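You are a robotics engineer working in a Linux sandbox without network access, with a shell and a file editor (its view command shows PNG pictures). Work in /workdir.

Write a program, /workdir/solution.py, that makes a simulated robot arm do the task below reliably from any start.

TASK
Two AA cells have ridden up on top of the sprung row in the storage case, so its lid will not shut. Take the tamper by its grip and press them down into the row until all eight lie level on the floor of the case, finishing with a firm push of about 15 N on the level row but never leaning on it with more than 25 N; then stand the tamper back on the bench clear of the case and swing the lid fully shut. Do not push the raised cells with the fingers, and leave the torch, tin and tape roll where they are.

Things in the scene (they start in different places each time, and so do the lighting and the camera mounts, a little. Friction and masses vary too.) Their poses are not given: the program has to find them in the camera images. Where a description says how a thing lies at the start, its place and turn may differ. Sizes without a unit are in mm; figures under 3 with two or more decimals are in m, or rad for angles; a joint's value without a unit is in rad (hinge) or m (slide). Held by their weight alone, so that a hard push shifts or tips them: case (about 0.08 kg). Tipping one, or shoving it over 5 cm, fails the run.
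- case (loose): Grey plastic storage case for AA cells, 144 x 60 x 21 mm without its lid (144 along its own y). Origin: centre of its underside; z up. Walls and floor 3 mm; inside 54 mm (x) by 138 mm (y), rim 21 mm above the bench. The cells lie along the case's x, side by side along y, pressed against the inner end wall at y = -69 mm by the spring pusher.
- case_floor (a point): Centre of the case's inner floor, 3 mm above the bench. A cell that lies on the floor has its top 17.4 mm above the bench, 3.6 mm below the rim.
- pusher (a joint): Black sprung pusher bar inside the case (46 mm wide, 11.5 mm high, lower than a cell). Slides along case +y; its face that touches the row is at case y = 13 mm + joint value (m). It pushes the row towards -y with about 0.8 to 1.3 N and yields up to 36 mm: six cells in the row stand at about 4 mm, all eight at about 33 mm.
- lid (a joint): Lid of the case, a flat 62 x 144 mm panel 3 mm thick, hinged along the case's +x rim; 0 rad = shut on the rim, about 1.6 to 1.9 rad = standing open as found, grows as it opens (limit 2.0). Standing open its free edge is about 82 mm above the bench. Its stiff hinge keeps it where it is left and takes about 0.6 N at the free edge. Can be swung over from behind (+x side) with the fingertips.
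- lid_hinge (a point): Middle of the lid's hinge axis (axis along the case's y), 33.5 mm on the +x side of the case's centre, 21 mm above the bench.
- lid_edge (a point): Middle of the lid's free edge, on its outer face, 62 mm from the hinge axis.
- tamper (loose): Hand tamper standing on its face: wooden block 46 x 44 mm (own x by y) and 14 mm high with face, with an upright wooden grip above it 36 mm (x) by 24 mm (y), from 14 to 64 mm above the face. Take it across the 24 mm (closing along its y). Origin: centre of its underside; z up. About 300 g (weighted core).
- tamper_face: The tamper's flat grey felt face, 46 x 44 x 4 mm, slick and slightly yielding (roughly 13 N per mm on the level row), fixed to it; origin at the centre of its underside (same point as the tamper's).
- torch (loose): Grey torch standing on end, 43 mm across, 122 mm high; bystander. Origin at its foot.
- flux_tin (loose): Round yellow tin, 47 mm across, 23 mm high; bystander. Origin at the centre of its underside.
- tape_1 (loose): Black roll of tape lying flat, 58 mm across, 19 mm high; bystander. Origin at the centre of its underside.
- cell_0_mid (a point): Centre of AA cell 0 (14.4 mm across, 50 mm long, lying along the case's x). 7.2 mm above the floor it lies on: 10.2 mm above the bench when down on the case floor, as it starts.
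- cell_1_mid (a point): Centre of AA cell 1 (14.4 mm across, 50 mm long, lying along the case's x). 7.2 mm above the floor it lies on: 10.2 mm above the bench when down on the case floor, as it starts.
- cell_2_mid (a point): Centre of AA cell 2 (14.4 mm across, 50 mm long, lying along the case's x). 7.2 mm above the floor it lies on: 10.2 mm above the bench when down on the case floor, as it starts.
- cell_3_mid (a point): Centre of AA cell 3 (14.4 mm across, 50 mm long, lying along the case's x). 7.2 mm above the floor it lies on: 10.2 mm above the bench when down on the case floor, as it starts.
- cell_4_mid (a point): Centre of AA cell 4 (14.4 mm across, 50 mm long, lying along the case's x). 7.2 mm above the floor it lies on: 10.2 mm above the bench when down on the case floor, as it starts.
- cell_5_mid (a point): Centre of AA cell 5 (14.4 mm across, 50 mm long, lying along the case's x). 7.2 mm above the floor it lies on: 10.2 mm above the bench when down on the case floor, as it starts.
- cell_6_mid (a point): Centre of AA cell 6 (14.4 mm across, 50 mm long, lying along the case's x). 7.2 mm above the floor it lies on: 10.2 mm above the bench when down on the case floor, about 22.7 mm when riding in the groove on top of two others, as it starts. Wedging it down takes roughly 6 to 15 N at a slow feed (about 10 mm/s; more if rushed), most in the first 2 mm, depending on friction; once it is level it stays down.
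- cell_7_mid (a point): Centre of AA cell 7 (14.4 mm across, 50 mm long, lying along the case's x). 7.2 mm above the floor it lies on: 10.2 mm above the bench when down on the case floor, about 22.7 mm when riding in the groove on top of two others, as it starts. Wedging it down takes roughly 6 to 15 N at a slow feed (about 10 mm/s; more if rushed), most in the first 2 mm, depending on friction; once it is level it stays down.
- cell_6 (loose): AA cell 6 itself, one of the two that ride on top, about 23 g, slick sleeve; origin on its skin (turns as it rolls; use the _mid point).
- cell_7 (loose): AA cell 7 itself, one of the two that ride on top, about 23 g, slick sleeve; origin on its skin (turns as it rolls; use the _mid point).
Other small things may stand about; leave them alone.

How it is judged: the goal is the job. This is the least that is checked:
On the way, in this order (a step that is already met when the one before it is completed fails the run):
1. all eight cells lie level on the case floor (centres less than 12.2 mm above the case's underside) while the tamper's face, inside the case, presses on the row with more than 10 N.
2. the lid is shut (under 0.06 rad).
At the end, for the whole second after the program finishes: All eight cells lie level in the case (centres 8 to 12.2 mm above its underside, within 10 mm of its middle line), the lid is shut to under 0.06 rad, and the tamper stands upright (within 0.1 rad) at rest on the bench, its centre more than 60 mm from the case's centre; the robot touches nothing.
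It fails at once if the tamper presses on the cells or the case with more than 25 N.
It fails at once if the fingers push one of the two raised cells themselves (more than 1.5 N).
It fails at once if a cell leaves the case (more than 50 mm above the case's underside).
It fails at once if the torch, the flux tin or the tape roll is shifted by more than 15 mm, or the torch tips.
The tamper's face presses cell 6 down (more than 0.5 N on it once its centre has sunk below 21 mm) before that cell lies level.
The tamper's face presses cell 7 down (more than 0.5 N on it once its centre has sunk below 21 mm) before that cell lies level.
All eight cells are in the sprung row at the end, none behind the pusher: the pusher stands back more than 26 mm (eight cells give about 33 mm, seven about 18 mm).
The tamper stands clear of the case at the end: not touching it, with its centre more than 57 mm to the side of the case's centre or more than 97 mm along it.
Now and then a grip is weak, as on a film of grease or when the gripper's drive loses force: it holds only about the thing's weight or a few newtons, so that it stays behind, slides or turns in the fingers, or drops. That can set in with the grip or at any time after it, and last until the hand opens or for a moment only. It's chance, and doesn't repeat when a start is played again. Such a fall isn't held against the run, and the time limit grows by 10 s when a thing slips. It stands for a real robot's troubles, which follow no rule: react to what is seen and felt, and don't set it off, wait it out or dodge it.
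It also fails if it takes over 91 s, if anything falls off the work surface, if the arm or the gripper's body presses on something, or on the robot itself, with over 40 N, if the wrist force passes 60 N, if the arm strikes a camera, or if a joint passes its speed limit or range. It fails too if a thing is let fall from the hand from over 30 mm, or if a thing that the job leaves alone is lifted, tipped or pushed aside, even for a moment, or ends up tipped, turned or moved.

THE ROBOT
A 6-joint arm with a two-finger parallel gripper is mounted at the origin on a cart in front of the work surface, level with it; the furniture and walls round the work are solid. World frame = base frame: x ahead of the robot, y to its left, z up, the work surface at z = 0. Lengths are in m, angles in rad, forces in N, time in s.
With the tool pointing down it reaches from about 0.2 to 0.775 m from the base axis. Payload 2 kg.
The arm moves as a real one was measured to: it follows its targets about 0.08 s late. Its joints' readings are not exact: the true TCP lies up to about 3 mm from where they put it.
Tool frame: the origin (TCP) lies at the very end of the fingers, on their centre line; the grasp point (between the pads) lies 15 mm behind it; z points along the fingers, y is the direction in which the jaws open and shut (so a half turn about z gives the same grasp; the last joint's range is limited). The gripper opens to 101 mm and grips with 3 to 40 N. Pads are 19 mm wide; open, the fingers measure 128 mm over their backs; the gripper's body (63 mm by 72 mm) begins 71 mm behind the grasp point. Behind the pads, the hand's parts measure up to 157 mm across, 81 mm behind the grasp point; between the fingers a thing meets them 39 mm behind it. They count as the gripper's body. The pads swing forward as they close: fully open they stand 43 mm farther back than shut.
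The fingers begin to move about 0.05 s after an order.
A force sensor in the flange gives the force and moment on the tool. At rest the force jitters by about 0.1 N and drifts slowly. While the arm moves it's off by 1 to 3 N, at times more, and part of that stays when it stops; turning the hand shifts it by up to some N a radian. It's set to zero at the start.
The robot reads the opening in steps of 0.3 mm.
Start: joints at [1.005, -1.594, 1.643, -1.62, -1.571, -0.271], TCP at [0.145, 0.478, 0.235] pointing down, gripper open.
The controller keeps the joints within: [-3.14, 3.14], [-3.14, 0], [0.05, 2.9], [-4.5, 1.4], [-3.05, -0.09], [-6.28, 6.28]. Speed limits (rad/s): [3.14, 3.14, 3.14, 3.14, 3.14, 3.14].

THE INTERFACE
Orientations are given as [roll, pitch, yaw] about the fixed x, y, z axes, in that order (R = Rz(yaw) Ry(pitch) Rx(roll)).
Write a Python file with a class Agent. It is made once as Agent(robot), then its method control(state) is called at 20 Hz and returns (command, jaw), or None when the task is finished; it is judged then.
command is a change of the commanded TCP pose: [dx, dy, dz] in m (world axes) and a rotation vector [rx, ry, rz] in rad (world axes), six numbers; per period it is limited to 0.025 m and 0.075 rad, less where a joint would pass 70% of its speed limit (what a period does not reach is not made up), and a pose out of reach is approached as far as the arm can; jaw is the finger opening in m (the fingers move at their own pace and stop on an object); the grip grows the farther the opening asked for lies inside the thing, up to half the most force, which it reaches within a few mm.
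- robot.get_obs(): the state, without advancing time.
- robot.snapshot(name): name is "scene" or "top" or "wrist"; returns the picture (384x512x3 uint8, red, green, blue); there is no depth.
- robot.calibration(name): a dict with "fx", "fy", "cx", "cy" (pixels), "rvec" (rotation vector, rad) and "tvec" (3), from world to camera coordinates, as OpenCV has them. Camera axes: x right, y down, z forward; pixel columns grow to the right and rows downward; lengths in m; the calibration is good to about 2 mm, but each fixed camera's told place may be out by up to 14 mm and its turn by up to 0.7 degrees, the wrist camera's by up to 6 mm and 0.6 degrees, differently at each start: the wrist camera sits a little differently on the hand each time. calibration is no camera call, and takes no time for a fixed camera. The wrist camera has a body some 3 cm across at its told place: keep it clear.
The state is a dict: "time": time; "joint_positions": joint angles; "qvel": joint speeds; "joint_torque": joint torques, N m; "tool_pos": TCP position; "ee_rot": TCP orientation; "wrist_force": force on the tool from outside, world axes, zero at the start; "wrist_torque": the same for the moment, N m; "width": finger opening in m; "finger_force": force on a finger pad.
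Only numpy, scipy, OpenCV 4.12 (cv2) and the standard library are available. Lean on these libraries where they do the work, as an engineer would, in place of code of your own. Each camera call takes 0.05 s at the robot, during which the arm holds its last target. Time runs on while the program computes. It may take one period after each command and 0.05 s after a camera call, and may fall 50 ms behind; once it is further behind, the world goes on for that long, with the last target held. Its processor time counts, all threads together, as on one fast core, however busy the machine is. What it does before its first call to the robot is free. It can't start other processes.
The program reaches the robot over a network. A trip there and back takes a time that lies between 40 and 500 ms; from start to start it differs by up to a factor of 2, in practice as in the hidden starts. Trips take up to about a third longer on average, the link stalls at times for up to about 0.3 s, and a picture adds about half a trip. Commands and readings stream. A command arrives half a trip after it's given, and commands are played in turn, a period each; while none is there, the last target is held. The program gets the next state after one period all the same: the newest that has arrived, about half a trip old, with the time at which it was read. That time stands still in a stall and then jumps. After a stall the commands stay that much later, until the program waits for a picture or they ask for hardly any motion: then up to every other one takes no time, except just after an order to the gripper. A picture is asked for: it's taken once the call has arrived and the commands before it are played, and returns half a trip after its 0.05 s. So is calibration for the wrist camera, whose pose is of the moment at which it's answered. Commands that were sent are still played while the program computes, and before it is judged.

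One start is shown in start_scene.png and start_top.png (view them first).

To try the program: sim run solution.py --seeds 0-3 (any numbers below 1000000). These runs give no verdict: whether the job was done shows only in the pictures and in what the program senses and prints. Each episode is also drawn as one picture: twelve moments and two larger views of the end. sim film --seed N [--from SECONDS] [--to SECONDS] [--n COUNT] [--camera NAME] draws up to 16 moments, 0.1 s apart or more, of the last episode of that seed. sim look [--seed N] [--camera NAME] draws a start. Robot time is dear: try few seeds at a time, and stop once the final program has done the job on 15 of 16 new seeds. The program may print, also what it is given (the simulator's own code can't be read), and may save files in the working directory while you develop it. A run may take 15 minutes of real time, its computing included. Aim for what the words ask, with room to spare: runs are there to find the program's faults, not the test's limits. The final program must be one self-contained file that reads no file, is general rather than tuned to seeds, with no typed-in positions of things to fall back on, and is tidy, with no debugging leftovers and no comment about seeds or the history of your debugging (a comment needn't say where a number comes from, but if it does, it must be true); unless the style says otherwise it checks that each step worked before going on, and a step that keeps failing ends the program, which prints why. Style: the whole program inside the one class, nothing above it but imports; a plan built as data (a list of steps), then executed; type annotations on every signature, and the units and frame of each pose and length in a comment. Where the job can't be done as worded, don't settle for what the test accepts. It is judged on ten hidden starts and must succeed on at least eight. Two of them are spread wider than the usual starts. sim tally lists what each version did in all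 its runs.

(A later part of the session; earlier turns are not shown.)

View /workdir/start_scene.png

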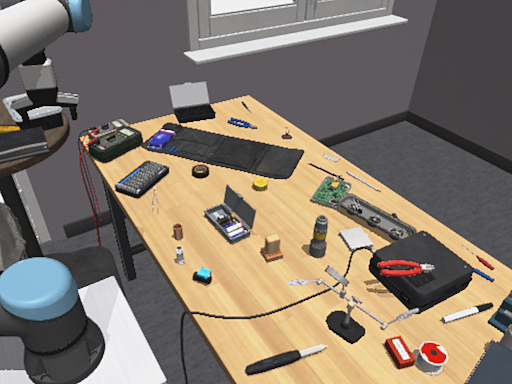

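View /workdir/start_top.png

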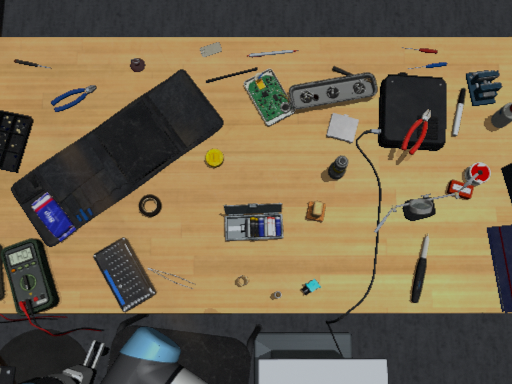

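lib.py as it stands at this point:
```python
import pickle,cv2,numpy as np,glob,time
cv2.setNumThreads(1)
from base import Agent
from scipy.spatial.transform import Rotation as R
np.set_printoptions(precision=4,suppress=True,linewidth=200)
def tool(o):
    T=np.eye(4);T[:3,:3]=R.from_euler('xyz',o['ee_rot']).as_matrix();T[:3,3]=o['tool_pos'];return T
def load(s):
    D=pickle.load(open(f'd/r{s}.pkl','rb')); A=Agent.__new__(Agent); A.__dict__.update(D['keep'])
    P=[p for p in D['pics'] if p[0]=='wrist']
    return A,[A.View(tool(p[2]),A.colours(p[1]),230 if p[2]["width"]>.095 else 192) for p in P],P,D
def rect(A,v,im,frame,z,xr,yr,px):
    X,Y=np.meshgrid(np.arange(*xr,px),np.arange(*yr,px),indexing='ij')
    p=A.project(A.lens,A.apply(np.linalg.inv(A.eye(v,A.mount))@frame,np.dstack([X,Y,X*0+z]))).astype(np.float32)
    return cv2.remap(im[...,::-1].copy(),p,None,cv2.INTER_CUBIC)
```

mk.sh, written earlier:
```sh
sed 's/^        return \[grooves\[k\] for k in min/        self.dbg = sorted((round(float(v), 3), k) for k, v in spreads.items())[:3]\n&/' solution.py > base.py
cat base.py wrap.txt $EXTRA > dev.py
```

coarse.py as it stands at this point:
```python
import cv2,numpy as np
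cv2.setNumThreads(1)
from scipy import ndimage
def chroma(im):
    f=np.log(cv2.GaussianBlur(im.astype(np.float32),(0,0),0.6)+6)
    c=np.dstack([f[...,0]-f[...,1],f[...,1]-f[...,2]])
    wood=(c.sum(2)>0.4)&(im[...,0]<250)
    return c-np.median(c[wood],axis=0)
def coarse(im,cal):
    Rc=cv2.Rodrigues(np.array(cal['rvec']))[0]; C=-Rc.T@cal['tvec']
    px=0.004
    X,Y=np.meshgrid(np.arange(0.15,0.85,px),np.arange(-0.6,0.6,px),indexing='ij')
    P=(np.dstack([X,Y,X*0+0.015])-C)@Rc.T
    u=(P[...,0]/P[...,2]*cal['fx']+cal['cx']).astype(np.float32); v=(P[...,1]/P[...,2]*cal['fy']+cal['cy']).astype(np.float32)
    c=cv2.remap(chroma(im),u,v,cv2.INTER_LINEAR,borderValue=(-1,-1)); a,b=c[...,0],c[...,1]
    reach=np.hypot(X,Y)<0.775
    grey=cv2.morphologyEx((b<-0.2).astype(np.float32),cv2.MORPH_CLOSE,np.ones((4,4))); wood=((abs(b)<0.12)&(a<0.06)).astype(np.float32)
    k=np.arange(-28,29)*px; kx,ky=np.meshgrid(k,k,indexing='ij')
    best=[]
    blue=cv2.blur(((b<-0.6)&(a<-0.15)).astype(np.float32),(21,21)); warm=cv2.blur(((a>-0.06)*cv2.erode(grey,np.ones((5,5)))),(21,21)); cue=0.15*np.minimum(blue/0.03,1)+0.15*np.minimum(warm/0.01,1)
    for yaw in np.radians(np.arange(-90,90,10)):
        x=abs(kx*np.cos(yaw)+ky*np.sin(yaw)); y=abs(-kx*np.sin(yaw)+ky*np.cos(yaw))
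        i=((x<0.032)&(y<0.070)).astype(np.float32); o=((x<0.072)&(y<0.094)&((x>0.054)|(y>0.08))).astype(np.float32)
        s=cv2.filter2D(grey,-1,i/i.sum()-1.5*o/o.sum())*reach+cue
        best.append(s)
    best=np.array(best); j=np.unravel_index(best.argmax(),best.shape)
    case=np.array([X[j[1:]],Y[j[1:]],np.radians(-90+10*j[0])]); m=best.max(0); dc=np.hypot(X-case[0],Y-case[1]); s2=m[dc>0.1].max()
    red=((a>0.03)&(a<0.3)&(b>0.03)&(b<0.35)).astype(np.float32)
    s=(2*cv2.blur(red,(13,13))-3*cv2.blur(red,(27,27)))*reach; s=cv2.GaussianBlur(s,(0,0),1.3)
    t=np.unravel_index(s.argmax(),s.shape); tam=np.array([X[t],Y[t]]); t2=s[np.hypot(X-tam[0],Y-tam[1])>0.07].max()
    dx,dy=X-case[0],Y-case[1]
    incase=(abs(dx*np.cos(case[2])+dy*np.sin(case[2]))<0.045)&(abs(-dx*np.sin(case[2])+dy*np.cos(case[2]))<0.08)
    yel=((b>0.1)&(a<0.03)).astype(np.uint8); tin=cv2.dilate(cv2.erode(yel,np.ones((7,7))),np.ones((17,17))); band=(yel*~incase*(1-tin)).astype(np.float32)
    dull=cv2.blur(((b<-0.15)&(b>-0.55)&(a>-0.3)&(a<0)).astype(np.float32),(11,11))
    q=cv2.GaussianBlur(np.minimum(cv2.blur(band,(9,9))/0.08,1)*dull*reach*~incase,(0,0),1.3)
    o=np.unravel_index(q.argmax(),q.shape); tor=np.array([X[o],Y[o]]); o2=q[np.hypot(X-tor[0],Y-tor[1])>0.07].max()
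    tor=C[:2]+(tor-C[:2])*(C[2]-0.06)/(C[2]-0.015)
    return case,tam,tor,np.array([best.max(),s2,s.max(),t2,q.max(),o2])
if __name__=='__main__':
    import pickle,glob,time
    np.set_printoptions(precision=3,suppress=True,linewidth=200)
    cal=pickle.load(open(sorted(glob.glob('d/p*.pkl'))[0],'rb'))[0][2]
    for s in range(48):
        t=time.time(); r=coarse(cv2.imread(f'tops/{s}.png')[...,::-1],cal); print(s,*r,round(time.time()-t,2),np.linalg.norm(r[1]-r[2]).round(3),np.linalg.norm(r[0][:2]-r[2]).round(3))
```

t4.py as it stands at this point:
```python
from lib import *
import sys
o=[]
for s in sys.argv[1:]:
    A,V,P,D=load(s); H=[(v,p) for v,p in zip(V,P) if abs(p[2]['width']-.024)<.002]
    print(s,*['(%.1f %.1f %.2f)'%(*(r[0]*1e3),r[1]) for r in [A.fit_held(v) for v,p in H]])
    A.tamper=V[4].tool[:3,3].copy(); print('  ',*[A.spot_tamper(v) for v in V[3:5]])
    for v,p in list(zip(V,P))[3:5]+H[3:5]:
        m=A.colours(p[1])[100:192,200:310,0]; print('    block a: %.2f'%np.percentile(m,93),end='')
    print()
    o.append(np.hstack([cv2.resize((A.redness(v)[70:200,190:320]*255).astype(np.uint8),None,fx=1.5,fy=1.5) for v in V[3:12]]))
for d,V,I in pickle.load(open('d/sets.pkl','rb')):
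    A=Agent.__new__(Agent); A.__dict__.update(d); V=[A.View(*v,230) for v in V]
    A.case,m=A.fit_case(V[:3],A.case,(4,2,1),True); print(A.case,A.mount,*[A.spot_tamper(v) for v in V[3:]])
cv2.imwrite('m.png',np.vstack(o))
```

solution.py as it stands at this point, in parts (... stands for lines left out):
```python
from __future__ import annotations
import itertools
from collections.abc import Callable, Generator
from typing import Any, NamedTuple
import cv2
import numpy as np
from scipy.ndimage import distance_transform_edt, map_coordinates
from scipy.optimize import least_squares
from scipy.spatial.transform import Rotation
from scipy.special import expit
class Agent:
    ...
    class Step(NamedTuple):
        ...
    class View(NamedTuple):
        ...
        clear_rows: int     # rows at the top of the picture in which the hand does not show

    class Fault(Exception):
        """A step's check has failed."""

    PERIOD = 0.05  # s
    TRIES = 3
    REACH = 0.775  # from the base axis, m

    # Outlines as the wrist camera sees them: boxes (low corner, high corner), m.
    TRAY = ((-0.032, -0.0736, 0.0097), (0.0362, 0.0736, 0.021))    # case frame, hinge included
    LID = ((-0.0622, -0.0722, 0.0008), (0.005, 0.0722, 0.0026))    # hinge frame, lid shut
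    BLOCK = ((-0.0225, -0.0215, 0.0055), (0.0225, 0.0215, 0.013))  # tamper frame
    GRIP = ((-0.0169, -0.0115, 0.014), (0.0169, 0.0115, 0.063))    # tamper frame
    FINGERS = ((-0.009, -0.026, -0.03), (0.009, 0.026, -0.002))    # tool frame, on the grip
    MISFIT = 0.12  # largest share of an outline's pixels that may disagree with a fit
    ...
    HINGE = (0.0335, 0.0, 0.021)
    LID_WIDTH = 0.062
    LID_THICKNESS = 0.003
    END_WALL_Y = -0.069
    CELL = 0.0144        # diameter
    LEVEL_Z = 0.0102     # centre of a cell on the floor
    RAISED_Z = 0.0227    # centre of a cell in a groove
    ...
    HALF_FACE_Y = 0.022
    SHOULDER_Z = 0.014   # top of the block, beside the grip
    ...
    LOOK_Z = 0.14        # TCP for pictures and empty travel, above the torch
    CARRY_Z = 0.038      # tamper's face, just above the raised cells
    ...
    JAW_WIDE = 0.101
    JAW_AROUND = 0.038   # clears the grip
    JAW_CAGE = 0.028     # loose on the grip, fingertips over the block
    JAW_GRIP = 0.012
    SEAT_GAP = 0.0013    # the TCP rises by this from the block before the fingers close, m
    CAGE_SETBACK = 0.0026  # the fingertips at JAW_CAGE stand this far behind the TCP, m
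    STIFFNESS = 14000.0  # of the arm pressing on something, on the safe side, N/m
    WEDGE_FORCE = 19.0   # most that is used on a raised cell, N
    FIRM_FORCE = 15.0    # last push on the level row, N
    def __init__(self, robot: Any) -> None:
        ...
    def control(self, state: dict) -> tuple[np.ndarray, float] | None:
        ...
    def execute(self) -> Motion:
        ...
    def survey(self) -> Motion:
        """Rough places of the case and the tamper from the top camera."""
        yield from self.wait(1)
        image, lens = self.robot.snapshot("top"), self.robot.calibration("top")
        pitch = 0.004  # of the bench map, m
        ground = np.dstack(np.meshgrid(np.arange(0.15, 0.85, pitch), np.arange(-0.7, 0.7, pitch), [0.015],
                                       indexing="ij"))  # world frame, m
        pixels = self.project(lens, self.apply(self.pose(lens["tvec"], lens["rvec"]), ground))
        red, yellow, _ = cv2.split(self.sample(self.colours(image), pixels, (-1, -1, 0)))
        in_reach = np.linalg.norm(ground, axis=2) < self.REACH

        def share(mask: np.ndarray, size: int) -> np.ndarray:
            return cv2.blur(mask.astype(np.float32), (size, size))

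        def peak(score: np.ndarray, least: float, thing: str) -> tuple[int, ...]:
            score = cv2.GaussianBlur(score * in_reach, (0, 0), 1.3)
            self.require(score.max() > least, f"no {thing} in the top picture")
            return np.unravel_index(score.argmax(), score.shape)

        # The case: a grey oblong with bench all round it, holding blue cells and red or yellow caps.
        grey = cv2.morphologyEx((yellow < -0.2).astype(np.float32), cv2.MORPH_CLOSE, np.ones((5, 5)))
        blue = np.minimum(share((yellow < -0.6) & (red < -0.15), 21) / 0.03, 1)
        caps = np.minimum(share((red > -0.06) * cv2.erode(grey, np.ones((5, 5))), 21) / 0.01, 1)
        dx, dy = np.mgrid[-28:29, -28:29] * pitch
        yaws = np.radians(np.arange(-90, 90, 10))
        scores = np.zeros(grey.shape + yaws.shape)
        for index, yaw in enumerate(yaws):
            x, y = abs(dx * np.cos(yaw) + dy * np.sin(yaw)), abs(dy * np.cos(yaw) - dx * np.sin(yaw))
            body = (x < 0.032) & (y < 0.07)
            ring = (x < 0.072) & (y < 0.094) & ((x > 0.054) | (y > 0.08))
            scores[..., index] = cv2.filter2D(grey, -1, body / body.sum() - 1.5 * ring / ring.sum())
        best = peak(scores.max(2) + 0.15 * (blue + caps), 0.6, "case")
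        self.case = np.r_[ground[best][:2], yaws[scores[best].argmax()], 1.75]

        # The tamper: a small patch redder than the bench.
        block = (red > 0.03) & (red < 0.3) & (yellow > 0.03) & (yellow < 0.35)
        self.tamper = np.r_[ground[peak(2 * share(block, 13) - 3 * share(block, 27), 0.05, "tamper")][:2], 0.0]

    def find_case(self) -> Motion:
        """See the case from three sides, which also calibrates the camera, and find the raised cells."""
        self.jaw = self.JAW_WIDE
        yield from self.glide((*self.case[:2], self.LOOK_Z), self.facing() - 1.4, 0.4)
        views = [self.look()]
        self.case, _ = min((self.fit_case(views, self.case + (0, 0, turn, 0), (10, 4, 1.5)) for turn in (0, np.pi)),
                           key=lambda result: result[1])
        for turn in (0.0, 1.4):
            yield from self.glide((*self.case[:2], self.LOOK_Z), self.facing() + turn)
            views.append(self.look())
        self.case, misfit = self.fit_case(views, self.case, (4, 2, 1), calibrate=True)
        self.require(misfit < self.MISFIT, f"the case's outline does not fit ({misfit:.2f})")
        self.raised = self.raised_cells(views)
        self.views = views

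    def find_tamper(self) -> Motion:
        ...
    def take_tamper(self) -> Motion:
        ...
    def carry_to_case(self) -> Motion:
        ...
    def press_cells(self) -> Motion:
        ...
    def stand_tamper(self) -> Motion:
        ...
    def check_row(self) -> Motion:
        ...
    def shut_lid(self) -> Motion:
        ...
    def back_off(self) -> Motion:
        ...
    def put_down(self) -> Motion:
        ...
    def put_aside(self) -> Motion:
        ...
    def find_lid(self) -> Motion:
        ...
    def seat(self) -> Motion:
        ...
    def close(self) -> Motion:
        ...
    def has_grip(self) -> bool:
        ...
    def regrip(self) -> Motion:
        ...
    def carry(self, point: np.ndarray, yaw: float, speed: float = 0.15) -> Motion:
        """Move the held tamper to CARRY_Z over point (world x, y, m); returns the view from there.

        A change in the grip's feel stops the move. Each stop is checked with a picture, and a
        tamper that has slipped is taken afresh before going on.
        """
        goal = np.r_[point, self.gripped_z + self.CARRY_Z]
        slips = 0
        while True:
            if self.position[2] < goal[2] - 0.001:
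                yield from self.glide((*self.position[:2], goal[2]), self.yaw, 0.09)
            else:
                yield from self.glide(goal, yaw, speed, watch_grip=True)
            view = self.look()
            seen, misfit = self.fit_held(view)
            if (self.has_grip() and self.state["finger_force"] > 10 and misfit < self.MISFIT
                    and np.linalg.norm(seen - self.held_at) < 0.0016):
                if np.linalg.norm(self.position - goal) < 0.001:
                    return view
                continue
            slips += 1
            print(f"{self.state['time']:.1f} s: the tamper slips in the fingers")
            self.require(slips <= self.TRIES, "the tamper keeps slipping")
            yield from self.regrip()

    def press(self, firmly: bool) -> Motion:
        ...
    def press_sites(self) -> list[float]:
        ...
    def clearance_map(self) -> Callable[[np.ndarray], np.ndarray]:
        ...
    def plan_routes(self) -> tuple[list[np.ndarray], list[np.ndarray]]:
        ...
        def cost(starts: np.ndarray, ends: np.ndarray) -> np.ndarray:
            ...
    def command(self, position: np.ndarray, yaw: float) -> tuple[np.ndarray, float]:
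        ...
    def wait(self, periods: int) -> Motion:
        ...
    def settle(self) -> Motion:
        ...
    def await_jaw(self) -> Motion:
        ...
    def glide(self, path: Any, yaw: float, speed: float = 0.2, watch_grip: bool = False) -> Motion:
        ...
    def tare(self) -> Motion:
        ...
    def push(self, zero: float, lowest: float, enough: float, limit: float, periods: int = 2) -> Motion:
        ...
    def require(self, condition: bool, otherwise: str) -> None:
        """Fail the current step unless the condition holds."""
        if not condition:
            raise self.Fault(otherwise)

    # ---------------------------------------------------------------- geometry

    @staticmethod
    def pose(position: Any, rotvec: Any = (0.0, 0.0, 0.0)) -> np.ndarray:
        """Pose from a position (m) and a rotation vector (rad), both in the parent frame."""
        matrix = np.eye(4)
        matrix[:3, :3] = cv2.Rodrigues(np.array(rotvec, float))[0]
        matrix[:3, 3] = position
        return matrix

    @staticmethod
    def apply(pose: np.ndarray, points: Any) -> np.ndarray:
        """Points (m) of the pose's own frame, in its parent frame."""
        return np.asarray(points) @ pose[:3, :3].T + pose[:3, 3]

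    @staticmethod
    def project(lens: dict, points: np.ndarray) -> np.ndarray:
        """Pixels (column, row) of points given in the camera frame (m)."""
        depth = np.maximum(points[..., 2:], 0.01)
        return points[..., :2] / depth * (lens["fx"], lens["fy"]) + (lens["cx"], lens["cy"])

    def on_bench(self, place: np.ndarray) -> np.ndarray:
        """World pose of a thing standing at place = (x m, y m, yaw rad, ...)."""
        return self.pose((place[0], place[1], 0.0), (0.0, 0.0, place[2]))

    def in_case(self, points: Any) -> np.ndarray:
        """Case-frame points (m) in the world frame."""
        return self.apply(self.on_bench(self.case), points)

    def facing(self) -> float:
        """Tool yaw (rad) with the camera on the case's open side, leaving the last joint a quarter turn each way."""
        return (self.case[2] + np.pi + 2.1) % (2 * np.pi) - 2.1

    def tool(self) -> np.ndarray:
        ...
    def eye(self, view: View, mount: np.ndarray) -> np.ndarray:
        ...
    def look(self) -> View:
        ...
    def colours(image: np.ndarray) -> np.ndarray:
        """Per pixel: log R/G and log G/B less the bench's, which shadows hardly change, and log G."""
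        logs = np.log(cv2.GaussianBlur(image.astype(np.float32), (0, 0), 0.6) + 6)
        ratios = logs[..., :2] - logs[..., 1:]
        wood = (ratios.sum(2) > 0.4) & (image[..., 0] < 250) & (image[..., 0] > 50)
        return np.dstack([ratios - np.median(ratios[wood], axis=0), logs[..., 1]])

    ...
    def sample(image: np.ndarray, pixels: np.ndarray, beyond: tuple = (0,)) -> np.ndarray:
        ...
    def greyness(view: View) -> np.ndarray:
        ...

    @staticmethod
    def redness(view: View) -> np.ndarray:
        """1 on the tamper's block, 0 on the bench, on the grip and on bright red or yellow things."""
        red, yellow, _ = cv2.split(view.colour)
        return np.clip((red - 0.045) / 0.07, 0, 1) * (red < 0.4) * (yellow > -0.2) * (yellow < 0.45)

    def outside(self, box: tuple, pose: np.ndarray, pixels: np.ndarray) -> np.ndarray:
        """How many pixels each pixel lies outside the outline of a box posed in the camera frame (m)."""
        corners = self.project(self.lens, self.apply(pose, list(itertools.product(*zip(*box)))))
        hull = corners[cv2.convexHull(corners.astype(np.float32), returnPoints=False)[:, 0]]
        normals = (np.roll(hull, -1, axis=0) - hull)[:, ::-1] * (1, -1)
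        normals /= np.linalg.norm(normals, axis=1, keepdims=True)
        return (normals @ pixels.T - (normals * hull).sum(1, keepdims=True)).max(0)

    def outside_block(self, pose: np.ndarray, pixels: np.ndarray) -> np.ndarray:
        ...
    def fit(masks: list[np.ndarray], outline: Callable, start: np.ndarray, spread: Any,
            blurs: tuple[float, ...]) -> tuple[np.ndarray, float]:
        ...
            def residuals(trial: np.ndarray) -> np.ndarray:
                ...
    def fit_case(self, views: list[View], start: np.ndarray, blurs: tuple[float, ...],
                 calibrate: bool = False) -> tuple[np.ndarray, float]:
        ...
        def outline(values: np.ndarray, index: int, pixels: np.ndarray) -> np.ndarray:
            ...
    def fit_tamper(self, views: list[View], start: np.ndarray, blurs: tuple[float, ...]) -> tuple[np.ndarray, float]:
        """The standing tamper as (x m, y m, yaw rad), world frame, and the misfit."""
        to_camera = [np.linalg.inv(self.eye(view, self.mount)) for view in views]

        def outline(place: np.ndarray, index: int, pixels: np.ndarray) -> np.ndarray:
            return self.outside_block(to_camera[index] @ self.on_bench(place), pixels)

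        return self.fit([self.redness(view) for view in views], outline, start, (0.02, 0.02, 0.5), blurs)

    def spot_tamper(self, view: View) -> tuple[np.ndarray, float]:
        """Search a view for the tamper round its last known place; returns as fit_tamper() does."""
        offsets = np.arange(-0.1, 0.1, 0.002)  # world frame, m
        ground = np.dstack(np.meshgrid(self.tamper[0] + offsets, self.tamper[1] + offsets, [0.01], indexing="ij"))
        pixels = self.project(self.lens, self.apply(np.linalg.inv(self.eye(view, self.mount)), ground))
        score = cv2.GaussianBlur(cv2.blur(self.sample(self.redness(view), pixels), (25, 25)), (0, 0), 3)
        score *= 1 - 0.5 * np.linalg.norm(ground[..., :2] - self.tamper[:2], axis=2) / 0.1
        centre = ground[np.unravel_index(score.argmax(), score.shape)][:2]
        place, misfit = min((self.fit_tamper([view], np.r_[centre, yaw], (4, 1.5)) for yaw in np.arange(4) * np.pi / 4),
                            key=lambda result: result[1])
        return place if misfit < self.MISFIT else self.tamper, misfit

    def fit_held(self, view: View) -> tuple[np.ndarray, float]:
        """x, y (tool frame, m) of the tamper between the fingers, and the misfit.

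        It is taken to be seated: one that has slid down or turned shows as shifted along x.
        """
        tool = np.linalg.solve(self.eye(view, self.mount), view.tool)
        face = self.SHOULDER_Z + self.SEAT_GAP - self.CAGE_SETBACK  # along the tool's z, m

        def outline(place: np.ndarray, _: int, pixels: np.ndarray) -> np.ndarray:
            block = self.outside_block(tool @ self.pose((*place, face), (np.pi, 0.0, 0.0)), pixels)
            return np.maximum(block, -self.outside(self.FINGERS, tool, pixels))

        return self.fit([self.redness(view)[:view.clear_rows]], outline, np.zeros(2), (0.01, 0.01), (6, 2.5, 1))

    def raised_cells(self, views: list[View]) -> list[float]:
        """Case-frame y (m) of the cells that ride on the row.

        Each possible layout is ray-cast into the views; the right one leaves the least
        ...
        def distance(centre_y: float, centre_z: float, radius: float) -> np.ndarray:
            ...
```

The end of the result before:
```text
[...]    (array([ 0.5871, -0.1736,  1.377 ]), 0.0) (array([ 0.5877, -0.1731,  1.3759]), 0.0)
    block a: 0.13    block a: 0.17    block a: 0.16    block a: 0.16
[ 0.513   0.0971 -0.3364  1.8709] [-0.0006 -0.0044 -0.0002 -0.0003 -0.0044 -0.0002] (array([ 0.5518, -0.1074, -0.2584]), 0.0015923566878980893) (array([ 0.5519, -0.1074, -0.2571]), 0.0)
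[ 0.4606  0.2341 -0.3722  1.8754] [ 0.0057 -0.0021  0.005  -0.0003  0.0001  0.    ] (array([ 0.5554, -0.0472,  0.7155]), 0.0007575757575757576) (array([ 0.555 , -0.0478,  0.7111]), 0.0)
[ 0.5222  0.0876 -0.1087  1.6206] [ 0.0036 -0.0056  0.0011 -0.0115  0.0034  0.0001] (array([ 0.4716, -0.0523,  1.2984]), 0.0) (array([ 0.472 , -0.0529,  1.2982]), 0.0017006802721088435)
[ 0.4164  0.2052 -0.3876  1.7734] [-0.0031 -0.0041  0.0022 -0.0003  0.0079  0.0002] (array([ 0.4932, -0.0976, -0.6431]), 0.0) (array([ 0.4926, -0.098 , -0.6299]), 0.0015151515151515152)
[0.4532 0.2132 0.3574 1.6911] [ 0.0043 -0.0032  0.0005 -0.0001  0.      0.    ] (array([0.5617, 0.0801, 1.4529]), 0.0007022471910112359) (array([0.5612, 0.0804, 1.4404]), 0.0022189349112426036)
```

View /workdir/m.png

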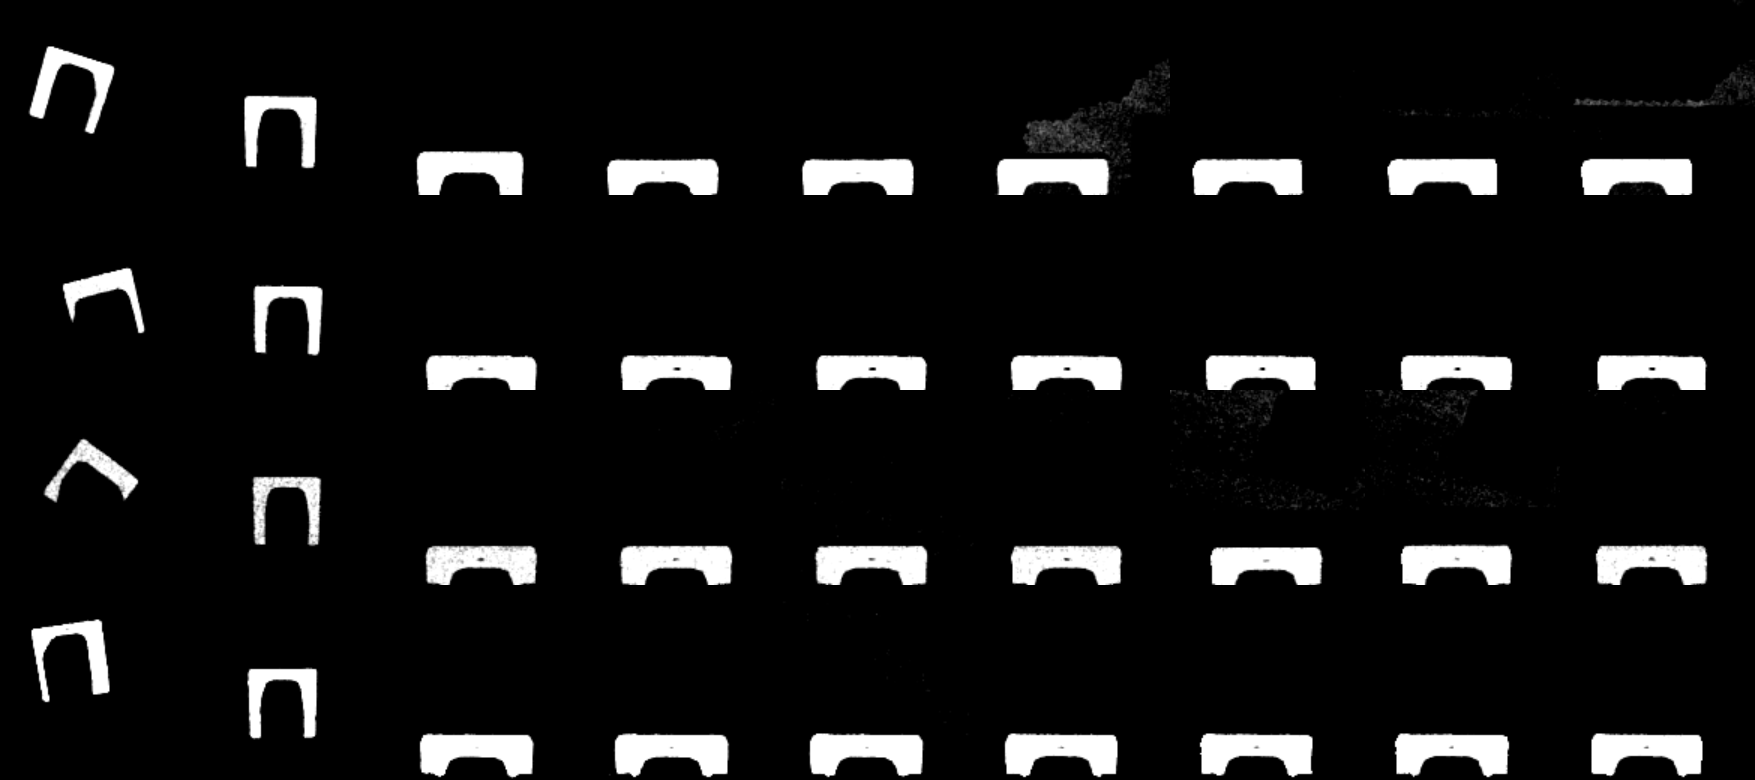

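```bash
cd /workdir; python3 - <<'E'
s=open('solution.py').read()
a=s.index('    @staticmethod\n    def redness'); b=s.index('    def outside(self')
s=s[:a]+'''    @staticmethod
    def redness(colour: np.ndarray) -> np.ndarray:
        """How much redder than the bench each pixel is; 0 on bright red, yellow or grey things."""
        red, yellow, _ = cv2.split(colour)
        return np.maximum(red, 0) * (red < 0.35) * (yellow > -0.15) * (yellow < 0.35)

    def block_mask(self, view: View, centre: Any) -> np.ndarray:
        """1 on the tamper's block, which is near centre (world frame, m), and 0 on its grip and the bench."""
        redness = self.redness(view.colour)
        pixel = self.project(self.lens, self.apply(np.linalg.inv(self.eye(view, self.mount)), centre))
        level = max(np.percentile(cv2.getRectSubPix(redness, (90, 90), tuple(pixel)), 95), 0.07)
        return np.clip((redness / level - 0.35) / 0.45, 0, 1).astype(np.float32)

    def tamper_score(self, colour: np.ndarray) -> np.ndarray:
        """On a bench map of MAP_PITCH, high at a patch the size of the tamper that is redder than round it."""
        redness = np.minimum(self.redness(colour), 0.15)
        return 2 * cv2.blur(redness, (13, 13)) - 2.5 * cv2.blur(redness, (25, 25))

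'''+s[b:]
s=s.replace("    REACH = 0.775  # from the base axis, m\n","    REACH = 0.775      # from the base axis, m\n    MAP_PITCH = 0.004  # of the bench maps that are searched, m\n")
s=s.replace("pitch = 0.004  # of the bench map, m","pitch = self.MAP_PITCH")
s=s.replace("        red, yellow, _ = cv2.split(self.sample(self.colours(image), pixels, (-1, -1, 0)))\n","        colour = self.sample(self.colours(image), pixels, (-1, -1, 0))\n        red, yellow, _ = cv2.split(colour)\n")
a=s.index("\n        # The tamper: a small patch"); b=s.index("    def find_case")
s=s[:a]+'''        self.tamper = np.r_[ground[peak(self.tamper_score(colour), 0.015, "tamper")][:2], 0.0]

'''+s[b:]
s=s.replace("        return self.fit([self.redness(view) for view in views], outline, start,","        masks = [self.block_mask(view, (*start[:2], 0.01)) for view in views]\n        return self.fit(masks, outline, start,")
s=s.replace("np.arange(-0.1, 0.1, 0.002)","np.arange(-0.12, 0.12, self.MAP_PITCH)")
s=s.replace("cv2.GaussianBlur(cv2.blur(self.sample(self.redness(view), pixels), (25, 25)), (0, 0), 3)","cv2.GaussianBlur(self.tamper_score(self.sample(view.colour, pixels)), (0, 0), 1.3)")
s=s.replace("score *= 1 - 0.5 * np.linalg.norm(ground[..., :2] - self.tamper[:2], axis=2) / 0.1","score *= np.exp(-np.linalg.norm(ground[..., :2] - self.tamper[:2], axis=2) / 0.12)")
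s=s.replace("        return self.fit([self.redness(view)[:view.clear_rows]], outline,","        mask = self.block_mask(view, view.tool[:3, 3])[:view.clear_rows]\n        return self.fit([mask], outline,")
s=s.replace("self.held_at) < 0.0016)","self.held_at) < 0.0012)")
open('solution.py','w').write(s)
E
. ./mk.sh; sed -i 's/A.redness(v)/A.block_mask(v,(*v.tool[:2,3],0.02))/' t4.py; python3 t4.py 1 2 14 32
cat > t5.py <<'E'
from lib import *
from coarse import coarse
cal=pickle.load(open(sorted(glob.glob('d/p*.pkl'))[0],'rb'))[0][2]
class Rb:
    def snapshot(s,n): return s.im
    def calibration(s,n): return cal
for s in range(48):
    A=Agent.__new__(Agent); A.robot=Rb(); A.robot.im=cv2.imread(f'tops/{s}.png')[...,::-1].copy(); A.position=np.zeros(3);A.yaw=0;A.jaw=0
    sc=[]; f=A.tamper_score; A.tamper_score=lambda c:(sc.append(f(c)),sc[-1])[1]
    list(A.survey()); c,t,_,_=coarse(A.robot.im,cal)
    X,Y=np.meshgrid(np.arange(.15,.85,.004),np.arange(-.7,.7,.004),indexing='ij'); g=cv2.GaussianBlur(sc[0]*(np.hypot(X,Y)<.775),(0,0),1.3)
    print(s,'%.0f %.0f  %.3f/%.3f'%(np.linalg.norm(c[:2]-A.case[:2])*1e3,np.linalg.norm(t-A.tamper[:2])*1e3,g.max(),g[np.hypot(X-A.tamper[0],Y-A.tamper[1])>.07].max()),end='\n' if s%5==4 else ' | ')
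E
python3 t5.py
```

```text
1 (0.0 0.2 0.00) (0.1 0.3 0.01) (0.5 0.3 0.02) (0.3 0.3 0.01) (0.4 0.3 0.01) (0.5 0.1 0.02) (0.5 0.0 0.02) (0.5 0.0 0.01)
   (array([0.5625, 0.078 , 1.4662]), 0.0) (array([0.561 , 0.0783, 1.4531]), 0.0014534883720930232)
    block a: 0.17    block a: 0.16    block a: 0.16    block a: 0.17
2 (-0.8 0.2 0.00) (-0.8 0.1 0.00) (-0.8 0.2 0.00) (-0.8 0.1 0.00) (-0.8 -0.1 0.00) (-0.8 0.2 0.00) (-0.8 0.3 0.00) (-0.8 0.5 0.00) (-0.8 0.1 0.00) (-0.9 0.1 0.00)
   (array([ 0.5513, -0.1072, -0.2479]), 0.0) (array([ 0.552 , -0.1075, -0.2461]), 0.0)
    block a: 0.11    block a: 0.13    block a: 0.14    block a: 0.14
14 (1.7 0.3 0.01) (1.7 0.3 0.01) (1.7 0.4 0.01) (1.7 0.4 0.01) (1.9 0.3 0.02) (1.9 0.5 0.02) (2.0 0.3 0.02) (2.0 0.5 0.02) (2.0 0.3 0.02) (1.9 0.5 0.02) (2.0 0.3 0.02) (1.9 0.3 0.02) (1.2 0.5 0.02) (1.2 0.4 0.02) (1.2 0.5 0.02) (1.2 0.5 0.02) (1.2 0.6 0.02) (1.2 0.5 0.02) (1.2 0.5 0.02)
   (array([ 0.4888,  0.0038, -0.5285]), 0.0) (array([ 0.4881,  0.0034, -0.5258]), 0.0)
    block a: 0.09    block a: 0.10    block a: 0.12    block a: 0.14
32 (0.0 0.5 0.03) (0.0 0.5 0.03) (0.1 0.4 0.02) (0.2 0.4 0.02) (0.2 0.5 0.02) (0.2 0.7 0.02) (0.2 0.6 0.02) (0.2 0.6 0.02) (0.1 0.5 0.02) (0.2 0.5 0.02)
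   (array([ 0.5872, -0.1736,  1.379 ]), 0.0) (array([ 0.5877, -0.1731,  1.3747]), 0.0)
    block a: 0.13    block a: 0.17    block a: 0.16    block a: 0.16
[ 0.513   0.0971 -0.3364  1.8709] [-0.0006 -0.0044 -0.0002 -0.0003 -0.0044 -0.0002] (array([ 0.5519, -0.1073, -0.26  ]), 0.0015822784810126582) (array([ 0.5519, -0.1074, -0.2546]), 0.0)
[ 0.4606  0.2341 -0.3722  1.8754] [ 0.0057 -0.0021  0.005  -0.0003  0.0001  0.    ] (array([ 0.5554, -0.0472,  0.7143]), 0.0007485029940119761) (array([ 0.5549, -0.0478,  0.7105]), 0.0)
[ 0.5222  0.0876 -0.1087  1.6206] [ 0.0036 -0.0056  0.0011 -0.0115  0.0034  0.0001] (array([ 0.4716, -0.0523,  1.298 ]), 0.0) (array([ 0.4719, -0.0529,  1.2984]), 0.0017006802721088435)
[ 0.4164  0.2052 -0.3876  1.7734] [-0.0031 -0.0041  0.0022 -0.0003  0.0079  0.0002] (array([ 0.4932, -0.0976, -0.6429]), 0.0) (array([ 0.4926, -0.098 , -0.6334]), 0.0015060240963855422)
[0.4532 0.2132 0.3574 1.6911] [ 0.0043 -0.0032  0.0005 -0.0001  0.      0.    ] (array([0.5617, 0.0801, 1.4496]), 0.0) (array([0.5612, 0.0805, 1.4384]), 0.0014204545454545455)
0 4 0  0.068/0.009 | 1 0 4  0.051/0.010 | 2 4 0  0.053/0.008 | 3 6 0  0.040/0.009 | 4 6 6  0.051/0.012
5 6 0  0.048/0.020 | 6 6 0  0.031/0.012 | 7 6 0  0.050/0.011 | 8 6 4  0.040/0.020 | 9 4 4  0.056/0.008
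10 6 4  0.053/0.011 | 11 9 0  0.053/0.009 | 12 4 4  0.048/0.010 | 13 4 0  0.054/0.013 | 14 0 4  0.049/0.012
15 6 4  0.036/0.016 | 16 6 0  0.064/0.010 | 17 9 0  0.041/0.013 | 18 8 0  0.051/0.009 | 19 4 4  0.053/0.010
20 4 0  0.027/0.027 | 21 4 4  0.057/0.009 | 22 6 6  0.053/0.011 | 23 6 4  0.044/0.010 | 24 4 280  0.048/0.039
25 13 4  0.035/0.014 | 26 4 4  0.042/0.011 | 27 6 4  0.059/0.010 | 28 6 6  0.049/0.009 | 29 6 0  0.052/0.009
30 11 0  0.058/0.011 | 31 0 0  0.044/0.009 | 32 6 12  0.054/0.016 | 33 4 0  0.056/0.009 | 34 6 12  0.041/0.014
35 4 4  0.046/0.011 | 36 4 6  0.047/0.010 | 37 6 0  0.036/0.010 | 38 4 4  0.060/0.012 | 39 8 0  0.050/0.015
40 11 4  0.049/0.010 | 41 9 0  0.048/0.042 | 42 6 6  0.035/0.011 | 43 4 0  0.060/0.012 | 44 6 0  0.038/0.010
45 12 6  0.044/0.009 | 46 6 4  0.040/0.011 | 47 4 0  0.065/0.010 |
```

```bash
cd /workdir; cat > t6.py <<'E'
from lib import *
from coarse import coarse
cal=pickle.load(open(sorted(glob.glob('d/p*.pkl'))[0],'rb'))[0][2]
X,Y=np.meshgrid(np.arange(.15,.85,.004),np.arange(-.7,.7,.004),indexing='ij');A=Agent.__new__(Agent)
px=A.project(cal,A.apply(A.pose(cal['tvec'],cal['rvec']),np.dstack([X,Y,X*0+.015])))
res={}
for s in range(48):
    im=cv2.imread(f'tops/{s}.png')[...,::-1].copy(); t=coarse(im,cal)[1]; c=A.sample(A.colours(im),px,(-1,-1,0)); r,y=c[...,0],c[...,1]
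    far=(np.hypot(X-t[0],Y-t[1])>.07)&(np.hypot(X,Y)<.775); near=np.hypot(X-t[0],Y-t[1])<.015
    gate=(r<.35)&(y<.35)
    for n,m in dict(red=np.clip(r,0,.15)*gate*(y>-.15),mn=np.clip(np.minimum(r,y),0,.15)*gate,mn2=np.clip(np.minimum(r,y+.04)-.03,0,.1)*gate,mn3=np.clip(np.minimum(r-.04,y),0,.1)*gate,old=((r>.03)&(y>.03))*gate*.1).items():
        m=m.astype(np.float32); g=cv2.GaussianBlur(2*cv2.blur(m,(13,13))-2.5*cv2.blur(m,(25,25)),(0,0),1.3)
        j=np.unravel_index((g*far).argmax(),g.shape); res.setdefault(n,[]).append((round(float(g[j]/g[near].max()),2),s,round(float(g[near].max()),3),round(float(X[j]),2),round(float(Y[j]),2)))
for n in res: print(n,sorted(res[n])[::-1][:5],min(r[2] for r in res[n]))
E
python3 t6.py
```

```text
red [(1.72, 24, 0.028, 0.41, -0.21), (1.0, 20, 0.027, 0.6, -0.32), (0.87, 41, 0.048, 0.57, -0.34), (0.5, 8, 0.04, 0.35, 0.6), (0.44, 15, 0.036, 0.36, 0.59)] 0.027
mn [(0.55, 20, 0.015, 0.36, 0.63), (0.45, 24, 0.047, 0.41, -0.21), (0.43, 8, 0.041, 0.4, -0.18), (0.38, 25, 0.019, 0.38, 0.64), (0.3, 15, 0.035, 0.4, -0.17)] 0.015
mn2 [(0.85, 24, 0.03, 0.41, -0.21), (0.11, 5, 0.04, 0.36, 0.59), (0.1, 15, 0.029, 0.37, 0.6), (0.1, 8, 0.035, 0.35, 0.66), (0.06, 37, 0.032, 0.56, -0.39)] 0.017
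mn3 [(0.59, 24, 0.031, 0.41, -0.2), (0.05, 37, 0.029, 0.56, -0.39), (0.05, 17, 0.025, 0.62, -0.37), (0.04, 40, 0.032, 0.57, -0.39), (0.04, 39, 0.037, 0.61, -0.38)] 0.014
old [(0.57, 24, 0.052, 0.4, -0.2), (0.54, 8, 0.041, 0.39, -0.18), (0.5, 5, 0.051, 0.39, -0.18), (0.27, 32, 0.046, 0.39, -0.18), (0.17, 39, 0.046, 0.41, -0.22)] 0.022
```

```bash
cd /workdir; python3 - <<'E'
import cv2,numpy as np
for s in (24,8,5,32,15,20,0):
    im=cv2.imread(f'tops/{s}.png')[40:310,:,::-1].astype(float); l=np.log(im+6); a=l[...,0]-l[...,1]; w=(l[...,0]-l[...,2]>.4)&(im[...,0]>50)
    R=im[...,0][w]; a=a[w]; G=im[...,1][w]; q=np.percentile(G,[2,10,30,50,70,90,99]); print(s,np.percentile(R,[2,10,30,50,70,90,99]),[round(float(np.median(a[abs(G-x)<2])),3) for x in q])
s=open('solution.py').read()
s=s.replace("""        wood = (ratios.sum(2) > 0.4) & (image[..., 0] < 250) & (image[..., 0] > 50)
""","""        wood = (ratios.sum(2) > 0.4) & (image[..., 0] > 50)
        wood &= logs[..., 1] <= np.percentile(logs[wood, 1], 25)  # its brighter parts may be overexposed
""")
open('solution.py','w').write(s)
E
. ./mk.sh; python3 t6.py; python3 t4.py 1 2 14 32
```

```text
24 [103. 186. 195. 195. 196. 196. 197.] [0.199, 0.231, 0.205, 0.173, 0.15, 0.11, 0.052]
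8 [120. 207. 218. 220. 220. 221. 221.] [0.221, 0.268, 0.266, 0.25, 0.222, 0.189, 0.127]
5 [113. 199. 209. 210. 211. 211. 212.] [0.223, 0.256, 0.251, 0.232, 0.209, 0.16, 0.092]
32 [108. 175. 184. 187. 187. 188. 189.] [0.174, 0.204, 0.201, 0.188, 0.168, 0.127, 0.07]
15 [116. 202. 211. 214. 215. 216. 217.] [0.209, 0.234, 0.227, 0.215, 0.184, 0.119, 0.047]
20 [ 88. 160. 175. 179. 183. 188. 197.] [0.204, 0.222, 0.22, 0.215, 0.213, 0.21, 0.21]
0 [107. 185. 194. 198. 202. 208. 217.] [0.198, 0.223, 0.222, 0.218, 0.215, 0.213, 0.211]
red [(1.03, 20, 0.027, 0.6, -0.32), (0.86, 41, 0.049, 0.57, -0.34), (0.5, 25, 0.035, 0.59, -0.31), (0.41, 42, 0.035, 0.65, -0.22), (0.41, 24, 0.028, 0.69, -0.24)] 0.027
mn [(0.6, 20, 0.016, 0.36, 0.62), (0.47, 25, 0.022, 0.39, 0.62), (0.33, 24, 0.03, 0.41, -0.2), (0.27, 23, 0.042, 0.39, 0.63), (0.26, 41, 0.031, 0.35, 0.65)] 0.016
mn2 [(0.11, 25, 0.023, 0.59, -0.31), (0.08, 20, 0.018, 0.6, -0.35), (0.07, 39, 0.036, 0.61, -0.38), (0.07, 34, 0.031, 0.62, -0.36), (0.07, 14, 0.036, 0.58, -0.37)] 0.018
mn3 [(0.08, 25, 0.019, 0.6, -0.31), (0.06, 34, 0.029, 0.62, -0.36), (0.06, 8, 0.032, 0.6, -0.35), (0.05, 39, 0.033, 0.61, -0.38), (0.05, 24, 0.016, 0.61, -0.39)] 0.015
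old [(0.09, 8, 0.041, 0.6, -0.35), (0.06, 43, 0.053, 0.61, -0.37), (0.06, 39, 0.046, 0.61, -0.38), (0.06, 31, 0.041, 0.61, -0.32), (0.06, 25, 0.037, 0.59, -0.33)] 0.028
1 (0.0 0.2 0.01) (0.1 0.3 0.01) (0.4 0.2 0.01) (0.1 0.3 0.01) (0.2 0.3 0.01) (0.3 0.1 0.01) (0.3 0.0 0.01) (0.3 -0.0 0.01)
   (array([0.5625, 0.078 , 1.4655]), 0.0) (array([0.561 , 0.0783, 1.4529]), 0.001445086705202312)
    block a: 0.16    block a: 0.15    block a: 0.13    block a: 0.13
2 (-0.8 0.2 0.00) (-0.8 0.1 0.00) (-0.8 0.2 0.00) (-0.8 0.1 0.00) (-0.8 -0.1 0.00) (-0.8 0.2 0.00) (-0.8 0.2 0.00) (-0.8 0.5 0.00) (-0.8 0.1 0.00) (-0.9 0.1 0.00)
   (array([ 0.5513, -0.1072, -0.2479]), 0.0) (array([ 0.552 , -0.1075, -0.2458]), 0.0)
    block a: 0.11    block a: 0.13    block a: 0.14    block a: 0.14
14 (1.7 0.3 0.01) (1.7 0.3 0.01) (1.7 0.4 0.01) (1.7 0.4 0.01) (1.8 0.3 0.01) (1.8 0.5 0.01) (1.9 0.3 0.01) (1.9 0.4 0.01) (1.9 0.3 0.01) (1.8 0.5 0.01) (1.9 0.3 0.01) (1.9 0.3 0.02) (1.2 0.5 0.02) (1.1 0.5 0.01) (1.2 0.5 0.02) (1.1 0.5 0.01) (1.1 0.6 0.01) (1.2 0.5 0.02) (1.2 0.5 0.02)
   (array([ 0.4884,  0.0029, -0.5237]), 0.0) (array([ 0.4881,  0.0034, -0.5257]), 0.0)
    block a: 0.08    block a: 0.09    block a: 0.10    block a: 0.10
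32 (0.0 0.5 0.03) (0.0 0.5 0.02) (0.1 0.4 0.02) (0.2 0.4 0.02) (0.2 0.5 0.02) (0.2 0.7 0.01) (0.1 0.6 0.02) (0.2 0.6 0.01) (0.1 0.5 0.02) (0.2 0.5 0.02)
   (array([ 0.5872, -0.1736,  1.3795]), 0.0) (array([ 0.5877, -0.1731,  1.3742]), 0.0)
    block a: 0.12    block a: 0.15    block a: 0.16    block a: 0.15
[ 0.513   0.0971 -0.3364  1.8709] [-0.0006 -0.0044 -0.0002 -0.0003 -0.0044 -0.0002] (array([ 0.5519, -0.1073, -0.26  ]), 0.0015822784810126582) (array([ 0.5519, -0.1074, -0.2546]), 0.0)
[ 0.4606  0.2341 -0.3722  1.8754] [ 0.0057 -0.0021  0.005  -0.0003  0.0001  0.    ] (array([ 0.5554, -0.0472,  0.7143]), 0.0007485029940119761) (array([ 0.5549, -0.0478,  0.7105]), 0.0)
[ 0.5222  0.0876 -0.1087  1.6206] [ 0.0036 -0.0056  0.0011 -0.0115  0.0034  0.0001] (array([ 0.4716, -0.0523,  1.298 ]), 0.0) (array([ 0.4719, -0.0529,  1.2984]), 0.0017006802721088435)
[ 0.4164  0.2052 -0.3876  1.7734] [-0.0031 -0.0041  0.0022 -0.0003  0.0079  0.0002] (array([ 0.4932, -0.0976, -0.6429]), 0.0) (array([ 0.4926, -0.098 , -0.6334]), 0.0015060240963855422)
[0.4532 0.2132 0.3574 1.6911] [ 0.0043 -0.0032  0.0005 -0.0001  0.      0.    ] (array([0.5617, 0.0801, 1.4496]), 0.0) (array([0.5612, 0.0805, 1.4384]), 0.0014204545454545455)
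```

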